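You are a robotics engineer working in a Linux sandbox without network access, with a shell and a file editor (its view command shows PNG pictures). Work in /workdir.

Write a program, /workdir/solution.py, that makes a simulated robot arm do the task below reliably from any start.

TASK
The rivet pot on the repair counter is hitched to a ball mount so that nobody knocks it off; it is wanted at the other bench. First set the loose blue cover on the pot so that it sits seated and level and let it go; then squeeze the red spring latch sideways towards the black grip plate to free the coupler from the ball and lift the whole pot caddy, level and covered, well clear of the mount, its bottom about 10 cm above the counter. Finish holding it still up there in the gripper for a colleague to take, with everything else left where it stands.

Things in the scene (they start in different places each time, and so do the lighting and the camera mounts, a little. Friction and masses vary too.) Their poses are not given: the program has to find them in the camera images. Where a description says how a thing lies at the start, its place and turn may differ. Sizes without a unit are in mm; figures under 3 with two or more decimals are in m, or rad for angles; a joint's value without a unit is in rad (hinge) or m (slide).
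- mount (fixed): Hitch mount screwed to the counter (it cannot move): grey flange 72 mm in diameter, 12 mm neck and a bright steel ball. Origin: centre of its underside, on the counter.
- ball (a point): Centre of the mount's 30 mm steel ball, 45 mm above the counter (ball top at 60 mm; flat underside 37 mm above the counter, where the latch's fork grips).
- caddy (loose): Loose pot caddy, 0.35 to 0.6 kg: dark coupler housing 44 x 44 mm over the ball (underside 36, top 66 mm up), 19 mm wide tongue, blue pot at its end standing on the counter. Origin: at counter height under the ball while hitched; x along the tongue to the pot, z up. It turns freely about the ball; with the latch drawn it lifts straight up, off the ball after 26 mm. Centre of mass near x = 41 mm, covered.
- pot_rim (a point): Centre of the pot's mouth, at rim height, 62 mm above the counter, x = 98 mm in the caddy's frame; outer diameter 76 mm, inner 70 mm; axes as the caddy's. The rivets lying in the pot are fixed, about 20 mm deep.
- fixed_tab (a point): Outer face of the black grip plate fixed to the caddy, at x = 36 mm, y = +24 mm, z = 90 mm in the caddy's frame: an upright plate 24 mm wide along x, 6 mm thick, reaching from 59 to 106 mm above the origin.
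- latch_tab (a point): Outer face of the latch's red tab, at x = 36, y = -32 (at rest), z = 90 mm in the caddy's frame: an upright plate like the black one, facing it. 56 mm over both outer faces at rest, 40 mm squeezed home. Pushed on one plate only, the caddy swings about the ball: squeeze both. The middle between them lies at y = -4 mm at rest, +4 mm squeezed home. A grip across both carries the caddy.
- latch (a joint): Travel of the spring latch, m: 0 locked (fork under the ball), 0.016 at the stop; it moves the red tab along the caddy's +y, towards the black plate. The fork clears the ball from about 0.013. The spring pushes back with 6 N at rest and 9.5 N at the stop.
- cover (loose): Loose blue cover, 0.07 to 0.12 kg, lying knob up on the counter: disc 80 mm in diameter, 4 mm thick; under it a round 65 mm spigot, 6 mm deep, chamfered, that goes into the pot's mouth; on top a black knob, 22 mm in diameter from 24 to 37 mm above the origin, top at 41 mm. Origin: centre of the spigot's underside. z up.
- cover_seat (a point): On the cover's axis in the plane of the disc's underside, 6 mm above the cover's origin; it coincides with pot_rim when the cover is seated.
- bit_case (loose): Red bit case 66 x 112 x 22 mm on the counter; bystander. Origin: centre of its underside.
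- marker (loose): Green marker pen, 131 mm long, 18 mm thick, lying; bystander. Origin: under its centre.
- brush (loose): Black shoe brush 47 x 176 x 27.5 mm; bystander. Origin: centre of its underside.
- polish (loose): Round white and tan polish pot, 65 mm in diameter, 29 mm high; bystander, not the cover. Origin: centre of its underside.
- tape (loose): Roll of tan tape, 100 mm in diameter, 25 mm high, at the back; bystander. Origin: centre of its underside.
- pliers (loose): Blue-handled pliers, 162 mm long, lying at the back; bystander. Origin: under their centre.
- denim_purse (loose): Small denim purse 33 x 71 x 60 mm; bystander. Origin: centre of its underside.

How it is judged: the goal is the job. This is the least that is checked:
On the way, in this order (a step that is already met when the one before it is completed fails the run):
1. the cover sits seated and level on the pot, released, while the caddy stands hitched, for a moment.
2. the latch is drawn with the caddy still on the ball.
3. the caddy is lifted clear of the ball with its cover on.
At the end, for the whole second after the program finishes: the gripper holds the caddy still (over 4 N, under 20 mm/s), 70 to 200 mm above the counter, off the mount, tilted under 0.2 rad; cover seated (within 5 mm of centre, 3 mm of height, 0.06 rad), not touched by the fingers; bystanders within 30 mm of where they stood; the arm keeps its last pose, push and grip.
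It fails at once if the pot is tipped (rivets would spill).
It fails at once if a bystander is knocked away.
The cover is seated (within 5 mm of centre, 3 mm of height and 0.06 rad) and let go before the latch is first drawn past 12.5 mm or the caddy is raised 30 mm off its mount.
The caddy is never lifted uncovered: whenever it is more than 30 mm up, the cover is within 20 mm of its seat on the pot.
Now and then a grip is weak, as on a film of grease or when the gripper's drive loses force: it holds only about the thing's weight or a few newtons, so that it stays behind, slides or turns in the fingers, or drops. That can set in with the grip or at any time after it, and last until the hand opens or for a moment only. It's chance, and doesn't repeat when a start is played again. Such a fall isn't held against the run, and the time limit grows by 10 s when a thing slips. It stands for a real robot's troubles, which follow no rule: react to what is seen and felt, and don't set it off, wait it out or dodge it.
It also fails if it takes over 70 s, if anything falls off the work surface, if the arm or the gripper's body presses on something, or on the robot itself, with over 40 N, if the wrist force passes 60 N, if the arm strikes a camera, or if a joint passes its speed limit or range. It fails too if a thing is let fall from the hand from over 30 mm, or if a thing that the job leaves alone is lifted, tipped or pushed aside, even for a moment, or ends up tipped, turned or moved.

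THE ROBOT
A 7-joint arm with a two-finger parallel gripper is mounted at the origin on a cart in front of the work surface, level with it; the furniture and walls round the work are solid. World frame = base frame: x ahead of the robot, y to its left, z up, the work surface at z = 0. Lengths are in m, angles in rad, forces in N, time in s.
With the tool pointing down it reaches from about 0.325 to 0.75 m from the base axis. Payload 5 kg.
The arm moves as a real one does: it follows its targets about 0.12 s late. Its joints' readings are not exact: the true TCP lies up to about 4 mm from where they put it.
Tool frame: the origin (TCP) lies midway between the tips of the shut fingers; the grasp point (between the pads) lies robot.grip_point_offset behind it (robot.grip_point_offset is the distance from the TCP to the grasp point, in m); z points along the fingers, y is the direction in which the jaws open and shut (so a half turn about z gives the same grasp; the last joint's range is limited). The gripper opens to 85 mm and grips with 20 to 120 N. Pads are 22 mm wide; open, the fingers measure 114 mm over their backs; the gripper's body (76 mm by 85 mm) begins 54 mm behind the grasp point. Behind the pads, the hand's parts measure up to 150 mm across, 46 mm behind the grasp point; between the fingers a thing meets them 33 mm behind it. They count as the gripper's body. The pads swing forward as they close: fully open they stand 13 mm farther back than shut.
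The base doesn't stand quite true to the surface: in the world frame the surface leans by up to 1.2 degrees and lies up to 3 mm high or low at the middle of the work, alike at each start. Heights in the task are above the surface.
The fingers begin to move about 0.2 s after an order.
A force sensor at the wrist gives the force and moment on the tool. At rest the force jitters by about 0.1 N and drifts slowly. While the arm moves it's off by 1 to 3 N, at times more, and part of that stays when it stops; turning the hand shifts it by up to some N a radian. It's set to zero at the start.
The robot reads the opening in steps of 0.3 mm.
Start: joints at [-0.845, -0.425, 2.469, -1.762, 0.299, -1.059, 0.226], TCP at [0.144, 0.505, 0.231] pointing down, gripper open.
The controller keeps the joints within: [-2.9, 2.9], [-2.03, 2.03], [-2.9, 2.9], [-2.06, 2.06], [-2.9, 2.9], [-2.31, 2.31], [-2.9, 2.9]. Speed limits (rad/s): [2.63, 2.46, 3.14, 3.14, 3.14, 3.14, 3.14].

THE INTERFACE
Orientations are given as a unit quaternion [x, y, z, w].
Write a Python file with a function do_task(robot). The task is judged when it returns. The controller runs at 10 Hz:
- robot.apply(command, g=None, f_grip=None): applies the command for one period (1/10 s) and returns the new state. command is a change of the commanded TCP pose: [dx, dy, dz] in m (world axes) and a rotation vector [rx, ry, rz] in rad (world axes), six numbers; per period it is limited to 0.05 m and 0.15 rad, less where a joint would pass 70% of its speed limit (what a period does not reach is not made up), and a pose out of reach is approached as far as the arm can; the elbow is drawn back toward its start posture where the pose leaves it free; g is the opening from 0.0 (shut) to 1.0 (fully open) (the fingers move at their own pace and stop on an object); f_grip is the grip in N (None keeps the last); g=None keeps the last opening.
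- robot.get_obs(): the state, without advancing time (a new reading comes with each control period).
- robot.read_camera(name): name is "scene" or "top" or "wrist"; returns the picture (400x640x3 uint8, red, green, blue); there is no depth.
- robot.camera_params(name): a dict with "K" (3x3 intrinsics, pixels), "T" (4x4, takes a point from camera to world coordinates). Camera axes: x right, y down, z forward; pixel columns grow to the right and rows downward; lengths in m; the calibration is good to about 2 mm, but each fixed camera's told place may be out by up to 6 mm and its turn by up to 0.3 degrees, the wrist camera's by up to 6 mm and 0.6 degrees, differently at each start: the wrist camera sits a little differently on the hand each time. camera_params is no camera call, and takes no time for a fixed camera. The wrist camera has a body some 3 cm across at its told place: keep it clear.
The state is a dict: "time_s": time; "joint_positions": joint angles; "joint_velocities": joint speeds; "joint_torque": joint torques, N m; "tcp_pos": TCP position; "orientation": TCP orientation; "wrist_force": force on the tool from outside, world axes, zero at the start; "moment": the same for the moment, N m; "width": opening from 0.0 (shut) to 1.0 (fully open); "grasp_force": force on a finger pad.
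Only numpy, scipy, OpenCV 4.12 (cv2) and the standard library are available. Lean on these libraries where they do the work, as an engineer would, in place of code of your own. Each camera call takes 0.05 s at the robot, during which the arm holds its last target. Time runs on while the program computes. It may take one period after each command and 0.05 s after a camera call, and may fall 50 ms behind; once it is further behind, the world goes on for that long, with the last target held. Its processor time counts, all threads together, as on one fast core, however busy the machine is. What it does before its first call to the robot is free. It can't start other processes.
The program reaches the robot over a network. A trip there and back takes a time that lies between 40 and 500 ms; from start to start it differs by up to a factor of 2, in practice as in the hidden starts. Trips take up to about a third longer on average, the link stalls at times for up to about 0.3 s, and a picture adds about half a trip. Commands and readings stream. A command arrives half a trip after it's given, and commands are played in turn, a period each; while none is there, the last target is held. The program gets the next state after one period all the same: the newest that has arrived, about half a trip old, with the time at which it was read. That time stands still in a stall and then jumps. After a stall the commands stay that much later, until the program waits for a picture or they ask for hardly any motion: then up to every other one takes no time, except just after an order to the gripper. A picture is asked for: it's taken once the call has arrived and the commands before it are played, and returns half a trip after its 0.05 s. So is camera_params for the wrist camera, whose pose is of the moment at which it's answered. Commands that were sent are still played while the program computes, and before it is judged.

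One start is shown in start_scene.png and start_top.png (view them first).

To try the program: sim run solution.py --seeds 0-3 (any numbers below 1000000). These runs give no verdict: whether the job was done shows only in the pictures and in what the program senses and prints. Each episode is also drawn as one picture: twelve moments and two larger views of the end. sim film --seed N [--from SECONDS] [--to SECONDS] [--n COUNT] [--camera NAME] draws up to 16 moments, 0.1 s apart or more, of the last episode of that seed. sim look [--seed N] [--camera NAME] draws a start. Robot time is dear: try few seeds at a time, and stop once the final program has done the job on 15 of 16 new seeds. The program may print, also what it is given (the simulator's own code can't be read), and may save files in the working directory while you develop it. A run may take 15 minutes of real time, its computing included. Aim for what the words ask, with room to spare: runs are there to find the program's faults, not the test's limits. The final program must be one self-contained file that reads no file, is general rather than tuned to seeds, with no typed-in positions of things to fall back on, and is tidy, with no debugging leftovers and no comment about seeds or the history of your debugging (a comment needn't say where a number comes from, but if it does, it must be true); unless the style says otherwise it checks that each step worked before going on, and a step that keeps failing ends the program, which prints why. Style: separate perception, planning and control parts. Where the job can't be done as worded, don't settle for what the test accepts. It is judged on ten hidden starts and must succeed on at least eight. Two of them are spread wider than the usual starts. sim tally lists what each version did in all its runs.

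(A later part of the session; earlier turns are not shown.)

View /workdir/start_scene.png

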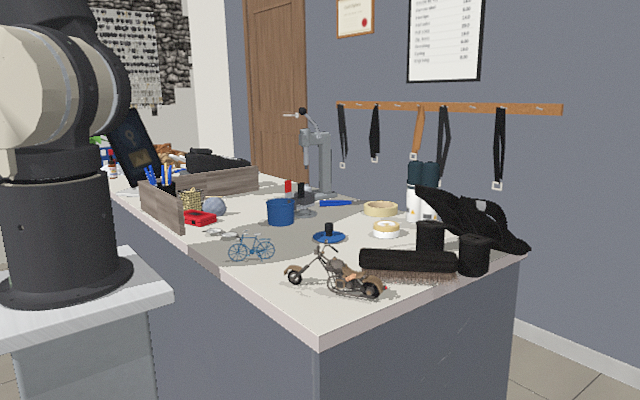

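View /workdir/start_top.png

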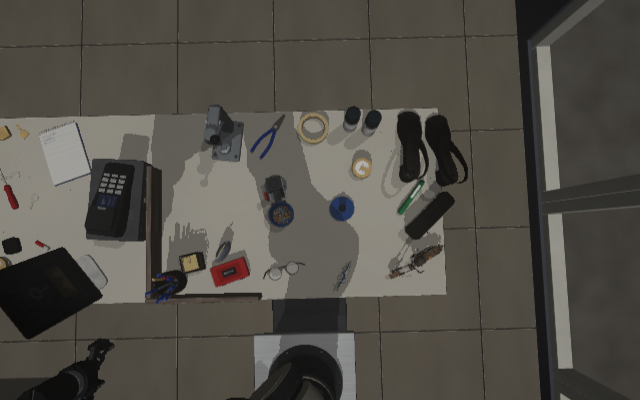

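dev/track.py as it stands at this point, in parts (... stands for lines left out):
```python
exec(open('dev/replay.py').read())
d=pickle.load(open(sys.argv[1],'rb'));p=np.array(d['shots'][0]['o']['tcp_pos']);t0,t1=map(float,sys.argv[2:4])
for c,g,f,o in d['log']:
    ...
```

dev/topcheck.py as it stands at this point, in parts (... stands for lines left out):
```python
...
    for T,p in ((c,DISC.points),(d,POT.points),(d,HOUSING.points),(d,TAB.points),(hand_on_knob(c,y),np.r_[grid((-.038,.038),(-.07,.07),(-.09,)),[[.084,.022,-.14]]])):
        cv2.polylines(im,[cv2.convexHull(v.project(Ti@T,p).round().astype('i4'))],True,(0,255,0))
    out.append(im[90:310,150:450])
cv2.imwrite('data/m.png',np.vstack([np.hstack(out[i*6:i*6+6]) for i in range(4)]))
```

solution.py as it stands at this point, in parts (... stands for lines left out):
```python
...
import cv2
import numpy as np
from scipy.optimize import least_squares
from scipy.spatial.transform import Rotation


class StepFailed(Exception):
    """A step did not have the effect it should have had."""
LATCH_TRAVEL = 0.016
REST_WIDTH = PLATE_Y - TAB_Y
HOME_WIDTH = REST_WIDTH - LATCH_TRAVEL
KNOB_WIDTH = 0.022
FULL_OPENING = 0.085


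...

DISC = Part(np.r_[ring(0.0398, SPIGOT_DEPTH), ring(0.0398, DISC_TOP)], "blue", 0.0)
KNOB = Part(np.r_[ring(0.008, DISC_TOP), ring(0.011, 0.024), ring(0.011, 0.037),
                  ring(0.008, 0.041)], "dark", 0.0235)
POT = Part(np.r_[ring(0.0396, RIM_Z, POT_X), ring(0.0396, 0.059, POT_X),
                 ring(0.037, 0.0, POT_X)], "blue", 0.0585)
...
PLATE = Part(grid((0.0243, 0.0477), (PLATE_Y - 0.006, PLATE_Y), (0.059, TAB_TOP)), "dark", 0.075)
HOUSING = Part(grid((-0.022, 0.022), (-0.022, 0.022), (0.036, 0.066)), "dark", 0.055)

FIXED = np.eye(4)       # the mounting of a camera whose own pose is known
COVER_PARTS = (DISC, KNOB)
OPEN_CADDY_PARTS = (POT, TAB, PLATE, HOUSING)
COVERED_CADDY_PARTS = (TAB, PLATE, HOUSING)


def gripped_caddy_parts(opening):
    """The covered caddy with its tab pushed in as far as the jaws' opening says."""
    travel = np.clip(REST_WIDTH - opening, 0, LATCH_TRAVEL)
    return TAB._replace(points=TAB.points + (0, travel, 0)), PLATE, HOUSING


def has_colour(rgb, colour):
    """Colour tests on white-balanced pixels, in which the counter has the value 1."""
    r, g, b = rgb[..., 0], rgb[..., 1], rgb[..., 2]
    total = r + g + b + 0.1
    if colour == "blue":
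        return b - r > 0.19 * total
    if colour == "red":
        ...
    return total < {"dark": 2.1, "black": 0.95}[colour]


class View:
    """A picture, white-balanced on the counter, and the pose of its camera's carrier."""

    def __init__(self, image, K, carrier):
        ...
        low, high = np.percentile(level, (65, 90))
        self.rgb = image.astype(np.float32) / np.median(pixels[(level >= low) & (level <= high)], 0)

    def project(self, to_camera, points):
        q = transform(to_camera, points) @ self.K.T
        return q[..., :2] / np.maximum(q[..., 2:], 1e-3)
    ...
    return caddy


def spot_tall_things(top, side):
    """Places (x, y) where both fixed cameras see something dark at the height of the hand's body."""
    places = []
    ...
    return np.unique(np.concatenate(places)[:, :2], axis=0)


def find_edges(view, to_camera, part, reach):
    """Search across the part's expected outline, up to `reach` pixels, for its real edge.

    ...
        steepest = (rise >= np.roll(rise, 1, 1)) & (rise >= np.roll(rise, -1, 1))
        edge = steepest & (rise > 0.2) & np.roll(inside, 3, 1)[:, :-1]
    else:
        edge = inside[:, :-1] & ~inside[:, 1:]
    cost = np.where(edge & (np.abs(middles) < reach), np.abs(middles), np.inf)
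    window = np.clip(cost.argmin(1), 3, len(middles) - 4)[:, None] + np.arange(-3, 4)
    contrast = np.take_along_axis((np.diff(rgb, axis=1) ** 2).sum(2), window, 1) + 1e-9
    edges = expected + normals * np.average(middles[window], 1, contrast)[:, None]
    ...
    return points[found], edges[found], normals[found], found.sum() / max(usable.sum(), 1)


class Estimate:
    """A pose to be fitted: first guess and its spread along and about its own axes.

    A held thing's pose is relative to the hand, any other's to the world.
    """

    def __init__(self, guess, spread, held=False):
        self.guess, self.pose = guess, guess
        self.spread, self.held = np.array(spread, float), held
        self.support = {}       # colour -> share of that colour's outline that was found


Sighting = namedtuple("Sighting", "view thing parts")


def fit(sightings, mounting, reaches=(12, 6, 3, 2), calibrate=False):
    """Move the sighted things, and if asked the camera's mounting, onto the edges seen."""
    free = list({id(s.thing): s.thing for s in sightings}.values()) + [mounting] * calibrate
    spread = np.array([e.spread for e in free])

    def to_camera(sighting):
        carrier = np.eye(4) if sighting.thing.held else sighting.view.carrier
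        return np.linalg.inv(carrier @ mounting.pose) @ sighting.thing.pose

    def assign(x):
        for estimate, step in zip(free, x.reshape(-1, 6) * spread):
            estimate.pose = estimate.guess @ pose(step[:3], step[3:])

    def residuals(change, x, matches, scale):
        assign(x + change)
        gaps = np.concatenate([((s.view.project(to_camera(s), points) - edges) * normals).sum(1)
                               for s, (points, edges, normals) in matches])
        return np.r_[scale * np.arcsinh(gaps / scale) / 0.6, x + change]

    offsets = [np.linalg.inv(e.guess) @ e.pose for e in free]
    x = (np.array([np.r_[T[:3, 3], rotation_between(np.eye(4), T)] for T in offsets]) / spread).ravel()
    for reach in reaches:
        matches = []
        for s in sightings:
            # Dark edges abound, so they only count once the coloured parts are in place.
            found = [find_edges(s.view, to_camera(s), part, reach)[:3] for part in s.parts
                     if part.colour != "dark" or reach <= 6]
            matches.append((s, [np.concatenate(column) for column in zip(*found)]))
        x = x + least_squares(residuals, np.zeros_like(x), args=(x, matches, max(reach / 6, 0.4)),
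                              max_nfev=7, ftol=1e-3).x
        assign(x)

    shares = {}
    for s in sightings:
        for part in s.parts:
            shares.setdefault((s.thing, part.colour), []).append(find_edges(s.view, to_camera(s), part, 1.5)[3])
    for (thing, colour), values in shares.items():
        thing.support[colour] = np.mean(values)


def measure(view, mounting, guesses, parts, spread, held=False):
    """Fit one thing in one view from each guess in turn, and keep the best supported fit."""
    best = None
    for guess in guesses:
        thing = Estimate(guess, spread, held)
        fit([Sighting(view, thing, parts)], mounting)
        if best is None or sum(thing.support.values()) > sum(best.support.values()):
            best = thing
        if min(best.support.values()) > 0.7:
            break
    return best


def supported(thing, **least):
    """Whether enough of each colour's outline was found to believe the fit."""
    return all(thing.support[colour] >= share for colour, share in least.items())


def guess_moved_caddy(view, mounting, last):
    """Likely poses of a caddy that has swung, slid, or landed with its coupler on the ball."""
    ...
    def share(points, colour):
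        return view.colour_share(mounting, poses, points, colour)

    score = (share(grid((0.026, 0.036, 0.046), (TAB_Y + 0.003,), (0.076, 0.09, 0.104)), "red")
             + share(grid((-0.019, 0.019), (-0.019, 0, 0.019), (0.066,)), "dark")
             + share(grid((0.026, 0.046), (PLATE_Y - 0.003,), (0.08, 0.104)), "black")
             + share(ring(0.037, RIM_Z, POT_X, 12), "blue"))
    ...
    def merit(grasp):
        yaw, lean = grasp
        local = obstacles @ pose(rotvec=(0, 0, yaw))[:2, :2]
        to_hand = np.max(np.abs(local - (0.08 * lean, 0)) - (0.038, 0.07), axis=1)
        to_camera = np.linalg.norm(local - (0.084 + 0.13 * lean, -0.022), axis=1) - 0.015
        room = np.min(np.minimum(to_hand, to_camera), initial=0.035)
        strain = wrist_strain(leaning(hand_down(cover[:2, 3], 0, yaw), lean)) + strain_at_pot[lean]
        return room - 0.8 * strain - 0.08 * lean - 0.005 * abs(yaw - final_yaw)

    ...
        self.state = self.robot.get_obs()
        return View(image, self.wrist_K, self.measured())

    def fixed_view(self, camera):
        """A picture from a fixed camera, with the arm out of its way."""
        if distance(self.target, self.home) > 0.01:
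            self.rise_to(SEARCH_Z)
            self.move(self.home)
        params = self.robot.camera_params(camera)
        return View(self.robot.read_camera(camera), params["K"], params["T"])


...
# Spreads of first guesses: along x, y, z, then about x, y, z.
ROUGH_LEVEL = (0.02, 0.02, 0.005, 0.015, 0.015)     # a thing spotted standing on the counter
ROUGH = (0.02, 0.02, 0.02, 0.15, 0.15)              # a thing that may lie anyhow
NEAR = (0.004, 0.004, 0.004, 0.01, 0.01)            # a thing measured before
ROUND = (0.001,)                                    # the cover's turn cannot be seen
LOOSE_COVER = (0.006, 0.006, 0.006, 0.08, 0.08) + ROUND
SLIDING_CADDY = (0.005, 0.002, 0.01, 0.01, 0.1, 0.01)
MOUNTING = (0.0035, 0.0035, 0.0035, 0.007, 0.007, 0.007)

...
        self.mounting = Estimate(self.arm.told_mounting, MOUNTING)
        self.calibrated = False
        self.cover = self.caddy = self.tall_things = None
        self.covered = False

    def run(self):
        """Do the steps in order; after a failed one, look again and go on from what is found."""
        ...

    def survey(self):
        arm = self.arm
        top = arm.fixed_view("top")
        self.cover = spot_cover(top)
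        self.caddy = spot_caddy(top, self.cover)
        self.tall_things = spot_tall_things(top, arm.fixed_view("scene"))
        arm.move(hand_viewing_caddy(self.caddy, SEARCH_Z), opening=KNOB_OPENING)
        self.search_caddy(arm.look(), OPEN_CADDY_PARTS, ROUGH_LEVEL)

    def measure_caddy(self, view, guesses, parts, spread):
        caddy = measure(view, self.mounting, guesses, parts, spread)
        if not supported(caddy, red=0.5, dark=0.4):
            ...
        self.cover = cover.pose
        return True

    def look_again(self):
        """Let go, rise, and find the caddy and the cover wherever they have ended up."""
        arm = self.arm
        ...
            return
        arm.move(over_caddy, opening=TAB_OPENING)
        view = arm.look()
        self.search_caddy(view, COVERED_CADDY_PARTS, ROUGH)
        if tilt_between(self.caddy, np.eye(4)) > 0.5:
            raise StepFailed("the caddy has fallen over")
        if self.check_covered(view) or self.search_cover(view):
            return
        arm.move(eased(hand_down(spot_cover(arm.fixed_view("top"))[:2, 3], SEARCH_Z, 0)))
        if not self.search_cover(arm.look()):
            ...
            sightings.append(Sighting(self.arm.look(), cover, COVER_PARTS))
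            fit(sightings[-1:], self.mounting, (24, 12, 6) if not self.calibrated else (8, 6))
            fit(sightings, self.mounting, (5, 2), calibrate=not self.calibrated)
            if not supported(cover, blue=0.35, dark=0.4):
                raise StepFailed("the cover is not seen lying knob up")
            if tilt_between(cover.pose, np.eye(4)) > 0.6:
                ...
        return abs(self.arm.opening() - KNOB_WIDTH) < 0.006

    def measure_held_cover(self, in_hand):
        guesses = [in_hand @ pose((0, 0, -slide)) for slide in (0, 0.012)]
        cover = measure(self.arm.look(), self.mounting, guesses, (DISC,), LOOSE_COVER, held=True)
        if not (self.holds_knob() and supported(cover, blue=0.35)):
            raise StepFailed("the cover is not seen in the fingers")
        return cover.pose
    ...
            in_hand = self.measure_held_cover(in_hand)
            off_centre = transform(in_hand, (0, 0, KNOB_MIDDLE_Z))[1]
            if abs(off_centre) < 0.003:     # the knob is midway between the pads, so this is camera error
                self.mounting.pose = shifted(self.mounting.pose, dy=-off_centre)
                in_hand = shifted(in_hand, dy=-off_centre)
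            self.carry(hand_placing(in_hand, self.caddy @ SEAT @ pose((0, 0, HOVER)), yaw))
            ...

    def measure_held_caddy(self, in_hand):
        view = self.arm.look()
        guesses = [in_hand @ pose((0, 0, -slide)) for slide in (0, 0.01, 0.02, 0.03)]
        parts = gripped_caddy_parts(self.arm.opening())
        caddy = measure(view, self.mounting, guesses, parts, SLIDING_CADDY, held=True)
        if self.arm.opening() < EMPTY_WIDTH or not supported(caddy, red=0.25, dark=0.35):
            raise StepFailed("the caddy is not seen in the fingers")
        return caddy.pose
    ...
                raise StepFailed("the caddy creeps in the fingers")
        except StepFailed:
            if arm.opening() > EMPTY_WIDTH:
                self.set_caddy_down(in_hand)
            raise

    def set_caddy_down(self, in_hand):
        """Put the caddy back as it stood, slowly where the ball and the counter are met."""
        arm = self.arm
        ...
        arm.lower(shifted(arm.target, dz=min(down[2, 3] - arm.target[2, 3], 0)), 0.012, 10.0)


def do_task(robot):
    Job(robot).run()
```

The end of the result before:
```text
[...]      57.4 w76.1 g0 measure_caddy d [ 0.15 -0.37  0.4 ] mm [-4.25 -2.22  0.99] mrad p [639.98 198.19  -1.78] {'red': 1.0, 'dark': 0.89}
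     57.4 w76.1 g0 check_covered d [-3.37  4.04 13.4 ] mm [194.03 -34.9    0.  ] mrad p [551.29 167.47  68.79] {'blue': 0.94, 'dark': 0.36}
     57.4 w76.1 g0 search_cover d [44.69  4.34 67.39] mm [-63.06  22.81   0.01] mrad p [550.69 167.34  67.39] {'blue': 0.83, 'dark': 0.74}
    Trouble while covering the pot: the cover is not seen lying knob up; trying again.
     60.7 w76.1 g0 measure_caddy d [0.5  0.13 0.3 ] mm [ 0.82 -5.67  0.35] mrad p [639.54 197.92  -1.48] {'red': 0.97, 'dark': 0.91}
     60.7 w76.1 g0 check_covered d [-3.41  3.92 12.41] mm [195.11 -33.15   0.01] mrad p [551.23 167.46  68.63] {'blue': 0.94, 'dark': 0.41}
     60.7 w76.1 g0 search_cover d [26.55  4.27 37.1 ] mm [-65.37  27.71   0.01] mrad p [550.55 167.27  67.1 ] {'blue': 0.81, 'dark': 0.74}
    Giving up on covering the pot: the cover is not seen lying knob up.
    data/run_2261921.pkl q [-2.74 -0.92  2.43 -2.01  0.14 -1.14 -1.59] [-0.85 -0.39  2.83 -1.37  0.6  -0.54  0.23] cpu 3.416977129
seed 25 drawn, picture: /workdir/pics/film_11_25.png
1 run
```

```bash
cd /workdir; cat >> dev/replay.py <<'E'
def draw(d,i,T,parts,H=None,f=2,held=False):
    v=d['views'][i];H=d['H'] if H is None else H
    im=cv2.resize(d['ims'][i][...,::-1],None,fx=f,fy=f,interpolation=cv2.INTER_CUBIC);T=np.linalg.inv(H if held else v.carrier@H)@T
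    for p in parts: cv2.polylines(im,[cv2.convexHull(((v.project(T,p.points)*f+(f-1)/2)*16).astype('i4'))],True,(0,255,0),1,cv2.LINE_AA,4)
    return im
E
python3 - <<'E'
exec(open('dev/replay.py').read())
d=load('data/run_2259564.pkl');s=d['shots'][0];v=View(s['im'],s['cp']['K'],s['cp']['T']);c=spot_cover(v);tall=d['tall']
im=cv2.resize(s['im'][...,::-1],None,fx=2,fy=2,interpolation=cv2.INTER_CUBIC);Ti=np.linalg.inv(v.carrier)
for u in (v.project(Ti,np.c_[tall,np.full(len(tall),.11)])*2+.5).astype(int): im[min(u[1],799),min(u[0],1279)]=(255,0,255)
cd=spot_caddy(v,c);ob=tall[np.linalg.norm(tall-c[:2,3],axis=1)>.048]-c[:2,3]
for yaw in np.arange(-1.2,1.8,.3):
    l=ob@pose(rotvec=(0,0,yaw))[:2,:2];print('%.1f %.3f %.3f %.3f'%(yaw,np.max(np.abs(l)-(.038,.07),axis=1).min(),np.linalg.norm(l-(.084,-.022),axis=1).min()-.015,wrist_radius(hand_on_knob(c,yaw,0))))
e=load('data/run_2260483.pkl');b=cv2.resize(e['ims'][0][100:260,220:380,::-1],None,fx=5,fy=5,interpolation=cv2.INTER_NEAREST)
r=cv2.resize(has_colour(e['views'][0].rgb,'red')[100:260,220:380].astype('u1')*255,None,fx=2.5,fy=2.5,interpolation=cv2.INTER_NEAREST)
cv2.imwrite('data/m.png',np.hstack([im[:,400:1100],b,np.dstack([np.vstack([r,r*0])]*3)]))
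g=load('data/run_2261921.pkl');print([round(s['o']['time_s'],1) for s in g['shots'] if s['cam']=='wrist'])
cv2.imwrite('data/a.png',np.vstack([np.hstack([g['ims'][k*3+j+8][...,::-1] for j in range(3)]) for k in range(3)]))
E
```

View /workdir/data/m.png

View /workdir/data/a.png

```text
-1.2 0.017 -0.007 0.617
-0.9 0.027 -0.002 0.617
-0.6 0.024 -0.015 0.617
-0.3 0.005 -0.013 0.617
0.0 0.007 0.000 0.617
0.3 -0.003 0.026 0.617
0.6 -0.006 0.050 0.617
0.9 -0.001 0.073 0.617
1.2 -0.003 0.092 0.617
1.5 -0.006 0.108 0.617
[3.3, 6.2, 8.5, 10.3, 13.2, 17.0, 18.9, 23.8, 26.6, 30.8, 32.1, 38.4, 40.0, 41.4, 44.5, 50.3, 52.0, 54.1, 55.6, 57.4, 58.9, 60.7, 62.2]
```

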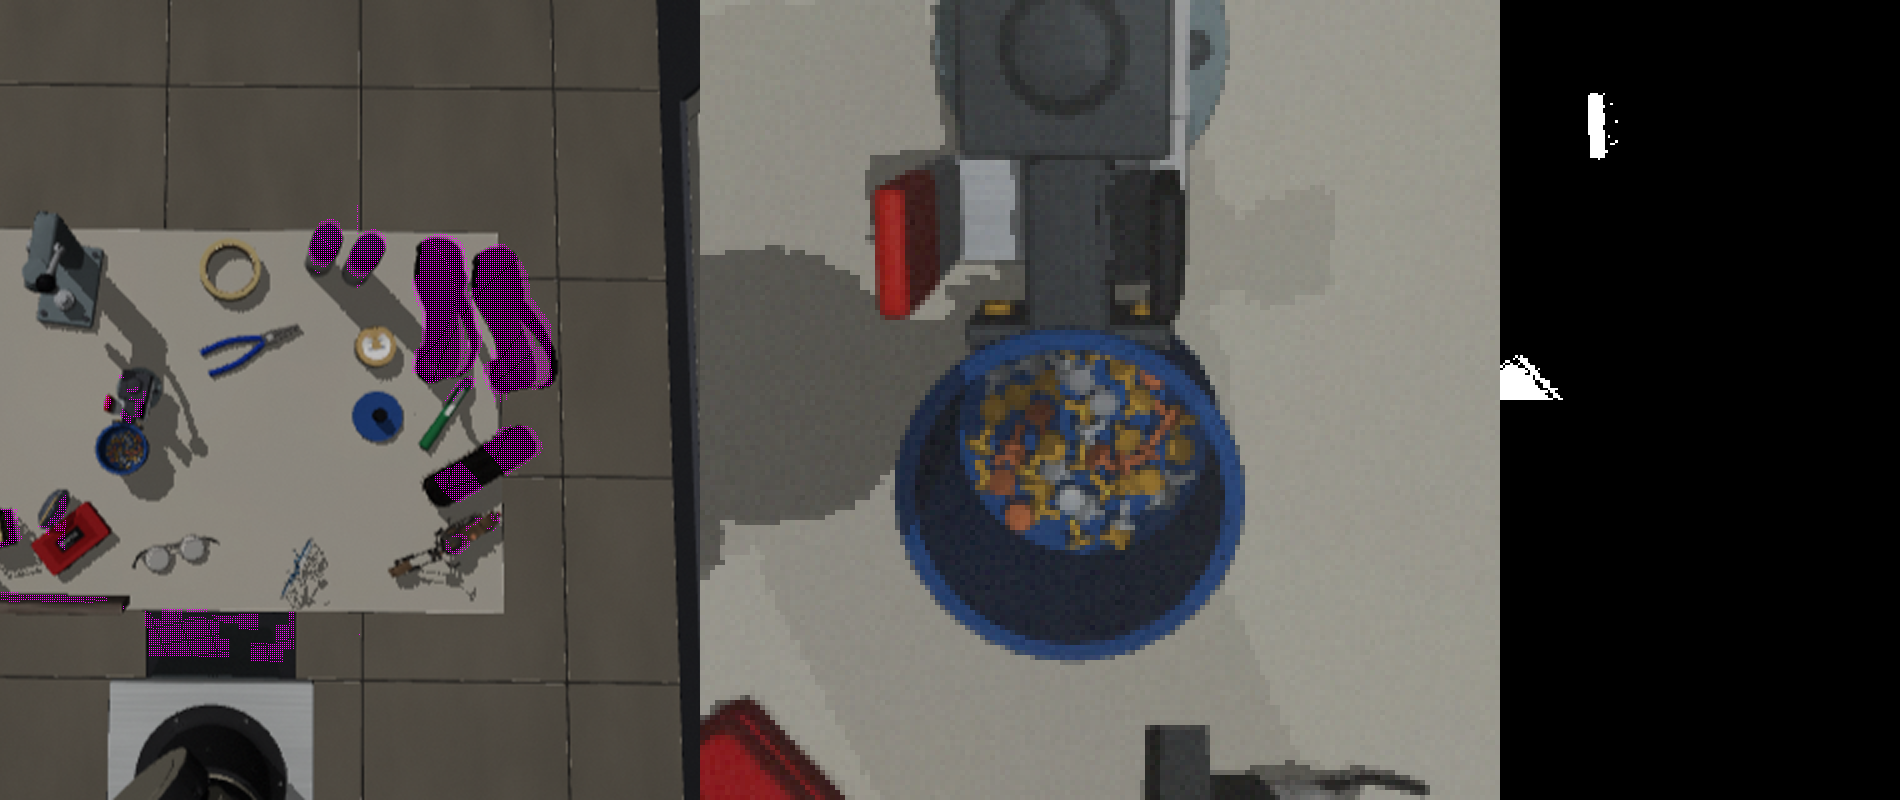

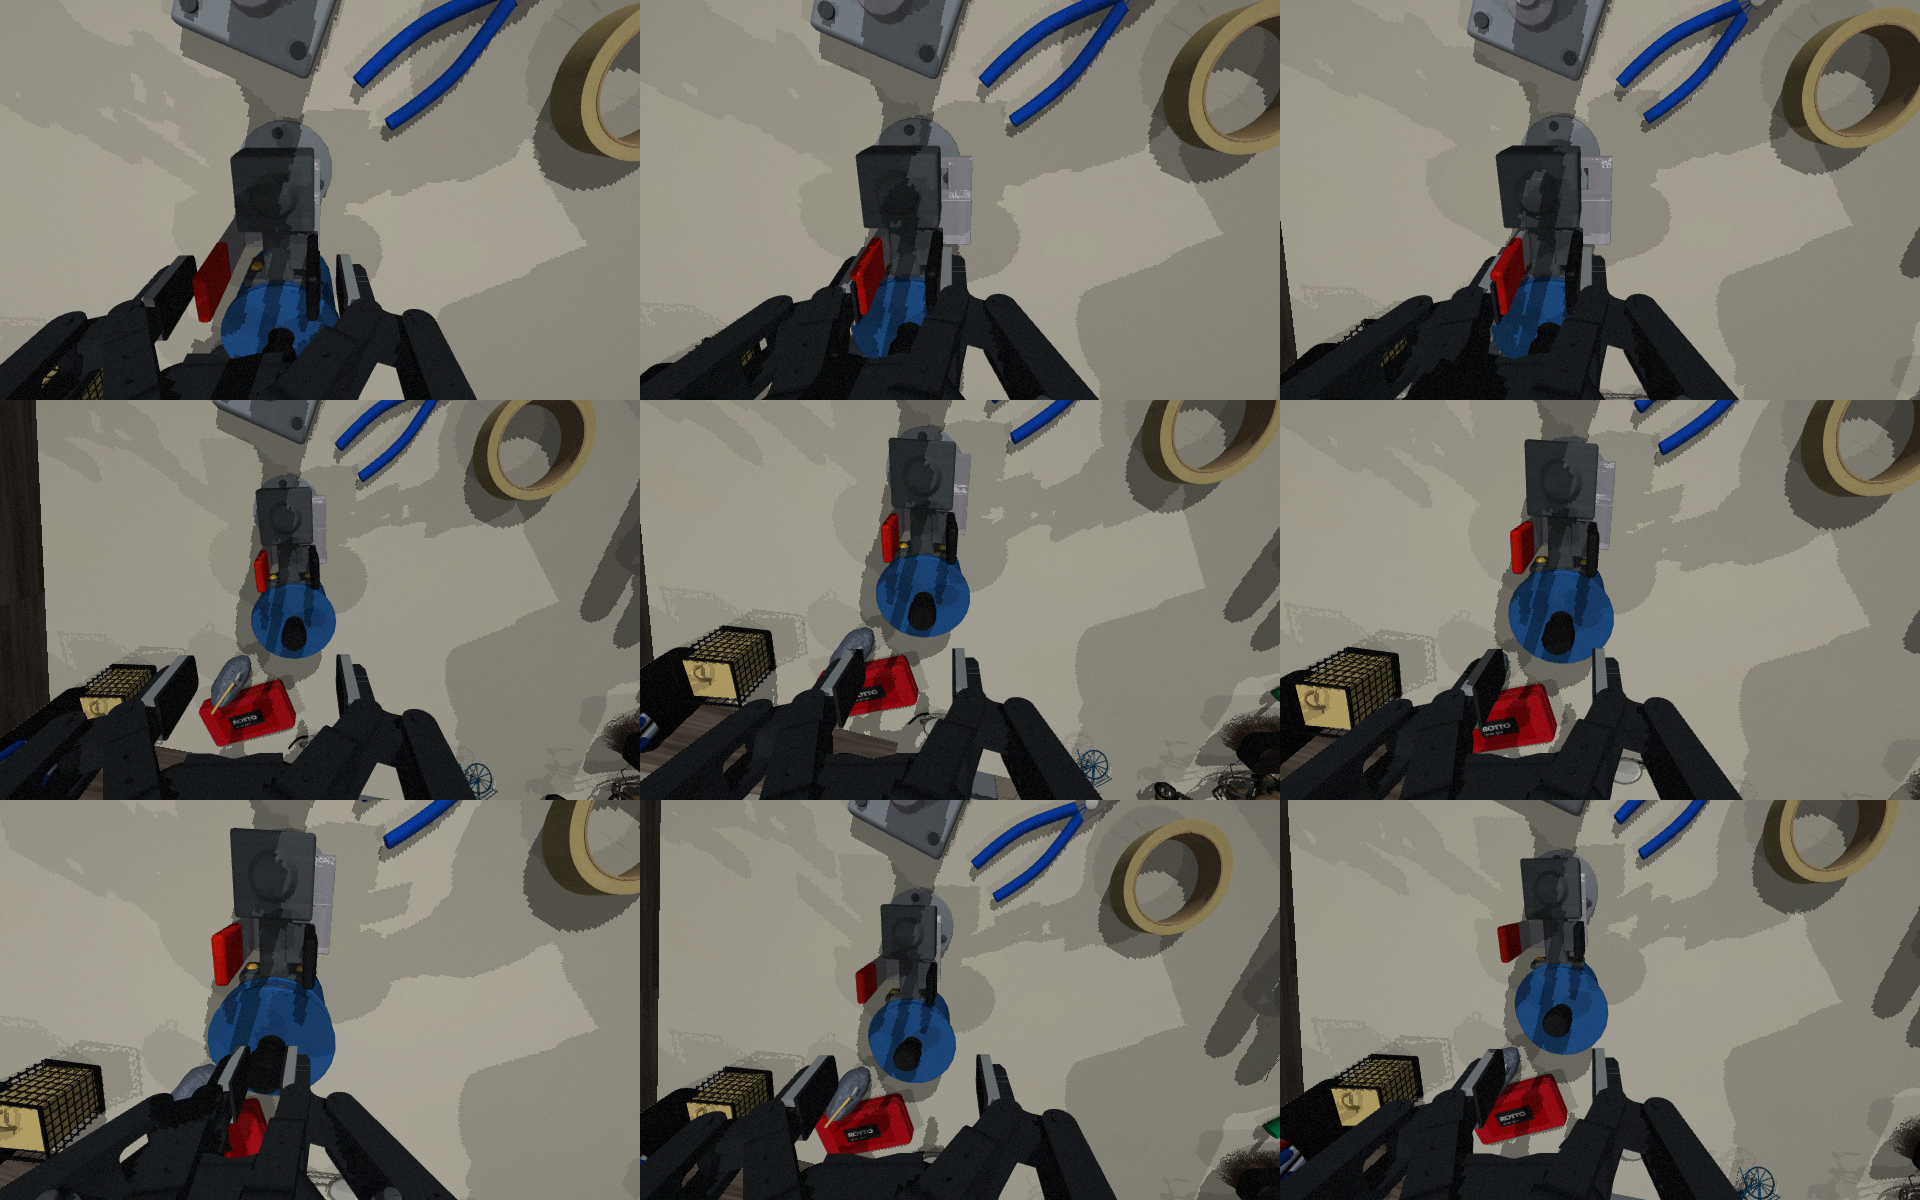

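```bash
cd /workdir; cat > dev/ed.py <<'E'
s=open('/workdir/solution.py').read()
def between(a,b,new):
    global s
    i=s.index(a);j=s.index(b,i);s=s[:i]+new+s[j:]
def rep(a,b):
    global s
    assert s.count(a)==1,(s.count(a),a)
    s=s.replace(a,b)
def save(): open('/workdir/solution.py','w').write(s)
E
python3 - <<'E'
exec(open('dev/ed.py').read())
rep('''ring(0.008, 0.041)], "dark", 0.0235)''','''ring(0.008, 0.041)], "black", 0.0235)''')
between('def gripped_caddy_parts','def has_colour','')
between('''    if colour == "blue":''','class View','''    blue = b - r > 0.17 * total
    if colour == "blue":
        return blue
    if colour == "red":
        return r - np.maximum(g, b) > 0.2 * total
    if colour == "black":
        return (total < 0.9) & ~blue
    return total < 2.1      # "dark"


''')
between('''    """A picture, white''','    def project','''    """A picture, freed of haze and white-balanced on the counter, and the pose of its camera's carrier."""

    def __init__(self, image, K, carrier):
        self.K, self.carrier = np.array(K), np.array(carrier)
        haze = np.percentile(cv2.resize(image, None, fx=0.25, fy=0.25, interpolation=cv2.INTER_AREA), 1, axis=(0, 1))
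        image = np.maximum(image - 0.8 * haze, 0).astype(np.float32)
        pixels = image[80:300:4, 160:480:4].reshape(-1, 3)
        level = pixels.sum(1)
        low, high = np.percentile(level, (65, 90))
        self.rgb = image / np.median(pixels[(level >= low) & (level <= high)], 0)

''')
between('def spot_tall_things','def find_edges','''def spot_tall_things(top):
    """Places (x, y) of black things, taken to stand as high as the hand's body will be."""
    plan = FloorPlan(top, FIXED, 0.11)
    return plan.points[has_colour(plan.rgb, "black")][:, :2]


''')
rep('spot_tall_things(top, arm.fixed_view("scene"))','spot_tall_things(top)')
s=s.replace('arm.fixed_view("top")','arm.overview()')
rep('''def fixed_view(self, camera):
        """A picture from a fixed camera''','''def overview(self):
        """A picture from the top camera''')
rep('camera_params(camera)','camera_params("top")');rep('read_camera(camera)','read_camera("top")')
rep('''    else:
        edge = inside[:, :-1] & ~inside[:, 1:]
''','''    else:
        edge = inside[:, :-1] & ~inside[:, 1:]
''')
between('class Estimate','def supported','''class Estimate:
    """A pose to be fitted: first guess, and its spread along and about its own axes.

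    A held thing's pose is relative to the hand, any other's to the world.  The latch's
    travel is fitted as a seventh value; it moves the red tab only.
    """

    def __init__(self, guess, spread, held=False, latch=0.0, latch_spread=0.0002):
        self.guess, self.held, self.latch_guess = guess, held, latch
        self.spread = np.r_[spread, latch_spread]
        self.support = {}       # colour -> share of that colour's outline that was found
        self.assign(np.zeros(7))

    def assign(self, values):
        """Set the estimate to its first guess plus so many spreads."""
        self.values, step = values, values * self.spread
        self.pose = self.guess @ pose(step[:3], step[3:6])
        self.latch = self.latch_guess + step[6]


Sighting = namedtuple("Sighting", "view thing parts")


def fit(sightings, mounting, reaches, calibrate=False):
    """Move the sighted things, and if asked the camera's mounting, onto the edges seen."""
    free = list(dict.fromkeys(s.thing for s in sightings)) + [mounting] * calibrate
    outlines = [(s.view, s.thing, part) for s in sightings for part in s.parts]

    def to_camera(view, thing, part):
        T = np.linalg.inv(mounting.pose if thing.held else view.carrier @ mounting.pose) @ thing.pose
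        return T @ pose((0, thing.latch, 0)) if part is TAB else T

    def assign(values):
        for estimate, own in zip(free, values.reshape(-1, 7)):
            estimate.assign(own)

    def residuals(change, values, matches, scale):
        assign(values + change)
        gaps = np.concatenate([((outline[0].project(to_camera(*outline), points) - edges) * normals).sum(1)
                               for outline, (points, edges, normals, _) in matches])
        return np.r_[scale * np.arcsinh(gaps / scale) / EDGE_NOISE, values + change]

    for reach in reaches:
        # Dark edges abound, so they only count once the coloured parts are in place.
        matches = [((view, thing, part), find_edges(view, to_camera(view, thing, part), part, reach))
                   for view, thing, part in outlines if part.colour != "dark" or reach <= 6]
        values = np.concatenate([estimate.values for estimate in free])
        result = least_squares(residuals, np.zeros_like(values), args=(values, matches, max(reach / 6, 0.4)),
                               max_nfev=7, ftol=1e-3)
        assign(values + result.x)

    shares = {}
    for view, thing, part in outlines:
        share = find_edges(view, to_camera(view, thing, part), part, 1.5)[3]
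        shares.setdefault((thing, part.colour), []).append(share)
    for (thing, colour), found in shares.items():
        thing.support[colour] = np.mean(found)


def measure(view, mounting, estimates, parts, reaches=(12, 6, 3, 2), enough=0.8):
    """Fit rival estimates of one thing in turn; a later one must be clearly better to win."""
    best, best_score = None, -1.0
    for thing in estimates:
        fit([Sighting(view, thing, parts)], mounting, reaches)
        score = np.mean(list(thing.support.values()))
        if score > best_score + 0.04:
            best, best_score = thing, score
        if min(best.support.values()) > enough:
            break
    return best


''')
rep('''FIXED = np''','''EDGE_NOISE = 0.6        # pixels
FIXED = np''')
rep('''    score = (share(grid((0.026, 0.036, 0.046), (TAB_Y + 0.003,), (0.076, 0.09, 0.104)), "red")
''','''    tab = grid((0.026, 0.036, 0.046), (TAB_Y + 0.003,), (0.076, 0.09, 0.104))
    score = (np.max([share(tab + (0, travel, 0), "red") for travel in (0, 0.006, 0.012)], axis=0)
''')
between('''        to_hand = np''','''        strain = wrist''','''        to_links = np.max(np.abs(local - (0.06 * lean, 0)) - (0.02, 0.068), axis=1)
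        to_body = np.linalg.norm(local - (0.09 * lean, 0), axis=1) - 0.043
        to_camera = np.linalg.norm(local - (0.084 + 0.13 * lean, -0.022), axis=1) - 0.015
        # A soft minimum, so that solid things count for more than specks.
        room = -0.008 * logsumexp(-np.r_[to_links, to_body, to_camera, 0.02] / 0.008)
''')
rep("from scipy.spatial.transform import Rotation\n","from scipy.spatial.transform import Rotation\nfrom scipy.special import logsumexp\n")
rep("NEAR = (0.004, 0.004, 0.004, 0.01, 0.01)  ","NEAR = (0.004, 0.004, 0.004, 0.02, 0.02)  ")
rep("SLIDING_CADDY = (0.005, 0.002, 0.01, 0.01, 0.1, 0.01)","SLIDING_CADDY = (0.003, 0.001, 0.005, 0.005, 0.05, 0.005)")
rep("        self.covered = False\n","        self.latch = 0.0\n        self.covered = False\n")
rep("        self.search_caddy(arm.look(), OPEN_CADDY_PARTS, ROUGH_LEVEL)","        self.search_caddy(arm.look(), ROUGH_LEVEL, latch_spread=0.0002)")
between('    def measure_caddy','    def look_again','''    def accept_caddy(self, caddy):
        if not supported(caddy, red=0.5, dark=0.4):
            raise StepFailed("the caddy is not where it was expected")
        self.caddy, self.latch = caddy.pose, caddy.latch if caddy.latch > 0.0015 else 0.0

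    def search_caddy(self, view, spread, latch_spread):
        guesses = [Estimate(guess, spread + (0.2,), latch_spread=latch_spread)
                   for guess in guess_moved_caddy(view, self.mounting.pose, self.caddy)]
        self.accept_caddy(measure(view, self.mounting, guesses, OPEN_CADDY_PARTS, (12, 8, 6, 3, 2)))

    def refresh_caddy(self, view):
        guesses = [Estimate(self.caddy, NEAR + (0.05,), latch=self.latch, latch_spread=0.0002 + self.latch / 4)
                   for _ in range(2)]
        near = measure(view, self.mounting, guesses[:1], COVERED_CADDY_PARTS, (6, 4, 3, 2))
        if min(near.support.values()) < 0.75:
            wide = measure(view, self.mounting, guesses[1:], COVERED_CADDY_PARTS, (16, 10, 6, 3, 2))
            near = max(near, wide, key=lambda caddy: sum(caddy.support.values()))
        self.accept_caddy(near)

    def check_covered(self, view):
        cover = measure(view, self.mounting, [Estimate(self.caddy @ SEAT, LOOSE_COVER)], COVER_PARTS)
        self.covered = supported(cover, blue=0.4, black=0.6) and is_seated(cover.pose, self.caddy)
        return self.covered

    def search_cover(self, view):
        guesses = [Estimate(guess, ROUGH + ROUND) for guess in guess_fallen_cover(view, self.mounting.pose)]
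        cover = measure(view, self.mounting, guesses, COVER_PARTS, (16, 10, 6, 3, 2))
        if cover is None or not supported(cover, blue=0.35, black=0.6):
            return False
        self.cover = cover.pose
        return True

''')
rep("self.search_caddy(view, COVERED_CADDY_PARTS, ROUGH)\n","self.search_caddy(view, ROUGH, latch_spread=0.008)\n        self.refresh_caddy(view)\n")
rep("supported(cover, blue=0.35, dark=0.4)","supported(cover, blue=0.35, black=0.4)")
rep('''        guesses = [in_hand @ pose((0, 0, -slide)) for slide in (0, 0.012)]
        cover = measure(self.arm.look(), self.mounting, guesses, (DISC,), LOOSE_COVER, held=True)
''','''        guesses = [Estimate(in_hand @ pose((0, 0, -slide)), LOOSE_COVER, held=True) for slide in (0, 0.012)]
        cover = measure(self.arm.look(), self.mounting, guesses, (DISC,), enough=0.7)
''')
rep('''self.mounting.pose = shifted(self.mounting.pose, dy=-off_centre)''','''self.mounting = Estimate(shifted(self.mounting.pose, dy=-off_centre), MOUNTING)''')
between('''        guesses = [in_hand @ pose((0, 0, -slide)) for slide in (0, 0.01, 0.02''','''        if self.arm.opening() < EMPTY''','''        latch = np.clip(REST_WIDTH - self.arm.opening(), 0, LATCH_TRAVEL)
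        guesses = [Estimate(in_hand @ pose((0, 0, -slide)), SLIDING_CADDY, held=True, latch=latch)
                   for slide in np.arange(0, 0.031, 0.005)]
        caddy = measure(view, self.mounting, guesses, COVERED_CADDY_PARTS, (4, 3, 2), enough=0.6)
''')
between('    def set_caddy_down','def do_task','''    def set_caddy_down(self, in_hand, gripped):
        """Put the caddy back on the ball, the last of the way in a grip light enough to yield."""
        arm = self.arm
        over_ball = shifted(self.caddy, dz=COUPLER_DEPTH + 0.004) @ np.linalg.inv(in_hand)
        if arm.target[2, 3] > over_ball[2, 3]:
            arm.move(over_ball, 0.08)
        arm.step(opening=HOME_WIDTH)
        arm.wait(0.5)
        # With the latch sprung back the coupler cannot pass over the ball and stays on top of it.
        rest = 0.0 if arm.opening() < DRAWN_WIDTH else COUPLER_DEPTH
        lowest = (self.caddy @ np.linalg.inv(gripped))[2, 3] + rest - 0.001
        arm.lower(shifted(arm.target, dz=min(lowest - arm.target[2, 3], 0)), 0.015, 28.0)


''')
rep("self.set_caddy_down(in_hand)","self.set_caddy_down(in_hand, gripped)")
rep("KNOB_WIDTH = 0.022\n","COUPLER_DEPTH = 0.026                   # the caddy is off the ball when this far up\nKNOB_WIDTH = 0.022\n")
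save()
E
cat > dev/offline.py <<'E'
exec(open('dev/replay.py').read())
def job(d):
    j=Job.__new__(Job);j.mounting=Estimate(d['H'],MOUNTING);j.latch=0;j.caddy=d['caddy'];return j
import solution
_m=solution.measure
def m(*a,**k):
    e=_m(*a,**k);m.e=e;return e
solution.measure=m
def P(e): return '%s tilt %s latch %.1f %s'%(e.pose[:3,3]*1e3,e.pose[:2,2]*1e3,e.latch*1e3,{k:round(float(v),2) for k,v in e.support.items()})
E
python3 - <<'E'
exec(open('dev/offline.py').read())
d=load('data/run_2260483.pkl');j=job(d);j.search_caddy(d['views'][0],ROUGH_LEVEL,.0002);print('s15',P(m.e))
for f,idx in (('2261921',(8,9,10)),('2259564',(-5,-4,-3,-2,-1)),('2257215',(-5,-4,-3,-2,-1)),('2254379',(-5,-4,-3,-2,-1))):
    d=load(f'data/run_{f}.pkl');j=job(d)
    j.refresh_caddy(d['views'][idx[0]]);print(f,P(m.e))
    g=np.linalg.inv(hand_on_tabs(j.caddy,0,HOME_WIDTH))@j.caddy;h=g
    class A: opening=lambda:.0363
    j.arm=A
    for i in idx[1:]:
        A.look=lambda:d['views'][i];h=j.measure_held_caddy(h);print('   ',D(m.e),np.array(slippage(h,g))*1e3)
d=load('data/run_2261921.pkl');j=job(d);out=[]
for i in (11,12,13,15,16,17,18,20):
    v=d['views'][i];t=time.process_time();j.search_caddy(v,ROUGH,.008);print(i,'caddy',P(m.e));j.refresh_caddy(v);c=m.e;print('   ',P(c));print('   ',j.check_covered(v),P(m.e));print('   ',j.search_cover(v),P(m.e),'%.2f'%(time.process_time()-t))
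    T=TAB._replace(points=TAB.points+(0,c.latch,0));L=np.linalg.inv(c.pose)@j.cover
    out.append(draw(d,i,c.pose,[T,PLATE,HOUSING]+[p._replace(points=transform(L,p.points)) for p in COVER_PARTS],f=3)[80:860,650:1100])
cv2.imwrite('data/m.png',np.vstack([np.hstack(out[:4]),np.hstack(out[4:])]))
E
```

View /workdir/data/m.png

```text
s15 [583.06  66.39   2.95] tilt [11.82 -7.18] latch 0.0 {'blue': 1.0, 'red': 1.0, 'dark': 0.82}
2261921 [641.37 197.06  -2.72] tilt [ 9.81 -3.77] latch -0.2 {'red': 1.0, 'dark': 0.92}
    d [-1.04 -0.13 -2.72] mm [ 9.05 22.86 -9.38] mrad {'red': 0.77, 'dark': 0.78} [ 3.79 24.58]
    d [-0.59  0.45  0.69] mm [ 3.18  7.68 -4.74] mrad {'red': 0.77, 'dark': 0.78} [ 3.38 32.89]
2259564 [607.98 119.68  -3.62] tilt [  9.72 -10.33] latch -0.2 {'red': 0.98, 'dark': 0.92}
    d [-1.09  0.08 -2.22] mm [ 9.46 20.85 -8.48] mrad {'red': 0.75, 'dark': 0.87} [ 3.15 22.9 ]
    d [-1.02  0.4   0.71] mm [ 2.7  11.47 -4.42] mrad {'red': 0.73, 'dark': 0.83} [ 2.84 34.55]
    d [-0.46  0.31  0.48] mm [ 2.37  4.79 -2.79] mrad {'red': 0.77, 'dark': 0.81} [ 2.53 39.87]
    d [-0.71  0.41  0.74] mm [ 2.97  6.03 -1.86] mrad {'red': 0.73, 'dark': 0.83} [ 2.   46.57]
2257215 [529.08  62.46  -0.82] tilt [ 7.72 -5.93] latch -0.1 {'red': 0.97, 'dark': 0.84}
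    d [-0.12  0.26 -1.91] mm [11.93  6.   -8.33] mrad {'red': 0.75, 'dark': 0.71} [ 2.3  13.35]
    d [-0.6   0.46  0.58] mm [ 3.95  7.04 -4.1 ] mrad {'red': 0.77, 'dark': 0.79} [ 1.99 20.56]
    d [-0.73  0.11  0.08] mm [ 1.12  7.98 -0.22] mrad {'red': 0.79, 'dark': 0.76} [ 2.17 27.07]
    d [0.26 0.03 0.07] mm [-0.07 -2.82 -0.18] mrad {'red': 0.77, 'dark': 0.74} [ 2.   24.89]
2254379 [550.35  31.96  -1.11] tilt [ 4.34 -7.91] latch -0.2 {'red': 0.95, 'dark': 0.87}
    d [-0.78  0.36 -1.96] mm [ 11.81  14.58 -11.22] mrad {'red': 0.72, 'dark': 0.83} [ 2.65 18.76]
    d [-1.09  0.32  0.47] mm [ 2.09 12.2  -4.36] mrad {'red': 0.77, 'dark': 0.84} [ 2.62 30.21]
    d [-0.46  0.12  0.16] mm [ 0.85  5.59 -1.96] mrad {'red': 0.73, 'dark': 0.79} [ 2.68 35.62]
    d [-0.19  0.23  0.45] mm [ 1.61  1.76 -1.84] mrad {'red': 0.77, 'dark': 0.81} [ 2.29 37.89]
11 caddy [643.97 195.44  11.  ] tilt [-40.94 -44.33] latch 9.7 {'blue': 1.0, 'red': 0.97, 'dark': 0.92}
    [643.87 196.3    9.5 ] tilt [-46.94 -57.64] latch 9.4 {'red': 1.0, 'dark': 0.91}
    True [549.43 165.33  60.4 ] tilt [-80.15 -62.94] latch 0.0 {'blue': 0.95, 'black': 0.71}
    True [549.31 165.33  60.2 ] tilt [-76.99 -63.61] latch 0.0 {'blue': 0.96, 'black': 0.76} 0.80
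12 caddy [643.92 195.06   9.93] tilt [-37.21 -41.98] latch 9.6 {'blue': 1.0, 'red': 0.95, 'dark': 0.89}
    [645.01 196.07   9.65] tilt [-54.05 -56.58] latch 9.5 {'red': 1.0, 'dark': 0.92}
    True [549.82 165.05  60.26] tilt [-82.93 -57.84] latch 0.0 {'blue': 0.95, 'black': 0.61}
    True [549.72 165.03  60.13] tilt [-81.69 -60.43] latch 0.0 {'blue': 0.93, 'black': 0.7} 0.82
13 caddy [643.59 194.81   9.32] tilt [-33.36 -45.14] latch 9.4 {'blue': 0.95, 'red': 0.89, 'dark': 0.9}
    [645.2  196.05   8.94] tilt [-58.68 -63.49] latch 9.1 {'red': 1.0, 'dark': 0.91}
    True [549.46 164.49  59.61] tilt [-81.18 -59.  ] latch 0.0 {'blue': 0.9, 'black': 0.63}
    True [549.47 164.51  59.67] tilt [-83.6  -58.47] latch 0.0 {'blue': 0.89, 'black': 0.67} 0.85
15 caddy [636.52 194.13   1.15] tilt [76.84 48.72] latch 0.6 {'blue': 0.82, 'red': 0.83, 'dark': 0.82}
    [638.84 196.88  -0.6 ] tilt [37.58 10.3 ] latch 0.1 {'red': 0.94, 'dark': 0.94}
    False [551.93 167.23  67.76] tilt [21.45 84.92] latch 0.0 {'blue': 0.81, 'black': 0.61}
    True [552.43 167.17  68.41] tilt [19.44 83.94] latch 0.0 {'blue': 0.79, 'black': 0.61} 1.08
16 caddy [636.54 193.36   1.79] tilt [71.79 53.31] latch 1.1 {'blue': 0.79, 'red': 0.53, 'dark': 0.81}
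    [639.52 197.17  -1.88] tilt [22.52  4.88] latch 0.0 {'red': 1.0, 'dark': 0.88}
    False [549.8  166.64  66.07] tilt [30.44 72.48] latch 0.0 {'blue': 0.81, 'black': 0.6}
    True [549.92 166.62  66.22] tilt [28.34 73.93] latch 0.0 {'blue': 0.84, 'black': 0.6} 1.11
17 caddy [636.08 193.77   1.06] tilt [79.19 55.08] latch 0.8 {'blue': 0.83, 'red': 0.76, 'dark': 0.81}
    [638.23 196.93  -1.88] tilt [41.81 12.25] latch 0.1 {'red': 0.91, 'dark': 0.92}
    False [550.96 167.19  67.45] tilt [27.55 72.1 ] latch 0.0 {'blue': 0.82, 'black': 0.64}
    True [551.01 167.13  67.55] tilt [25.49 75.3 ] latch 0.0 {'blue': 0.83, 'black': 0.64} 1.01
18 caddy [636.76 193.61   1.77] tilt [71.59 51.69] latch 1.0 {'blue': 0.8, 'red': 0.54, 'dark': 0.73}
    [639.55 197.23  -1.84] tilt [23.97  5.15] latch -0.0 {'red': 0.95, 'dark': 0.89}
    False [550.5  166.97  66.59] tilt [16.5  80.35] latch 0.0 {'blue': 0.84, 'black': 0.52}
    False [550.65 166.97  66.83] tilt [14.84 82.9 ] latch 0.0 {'blue': 0.84, 'black': 0.52} 1.25
20 caddy [636.06 195.85   1.66] tilt [82.48 15.  ] latch -0.4 {'blue': 0.83, 'red': 0.87, 'dark': 0.51}
    [639.6  197.39  -1.93] tilt [22.24  3.47] latch -0.0 {'red': 0.95, 'dark': 0.9}
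    False [550.48 166.93  66.57] tilt [18.71 91.24] latch 0.0 {'blue': 0.85, 'black': 0.52}
    False [550.51 166.91  66.68] tilt [17.6  81.17] latch 0.0 {'blue': 0.82, 'black': 0.52} 1.24
```

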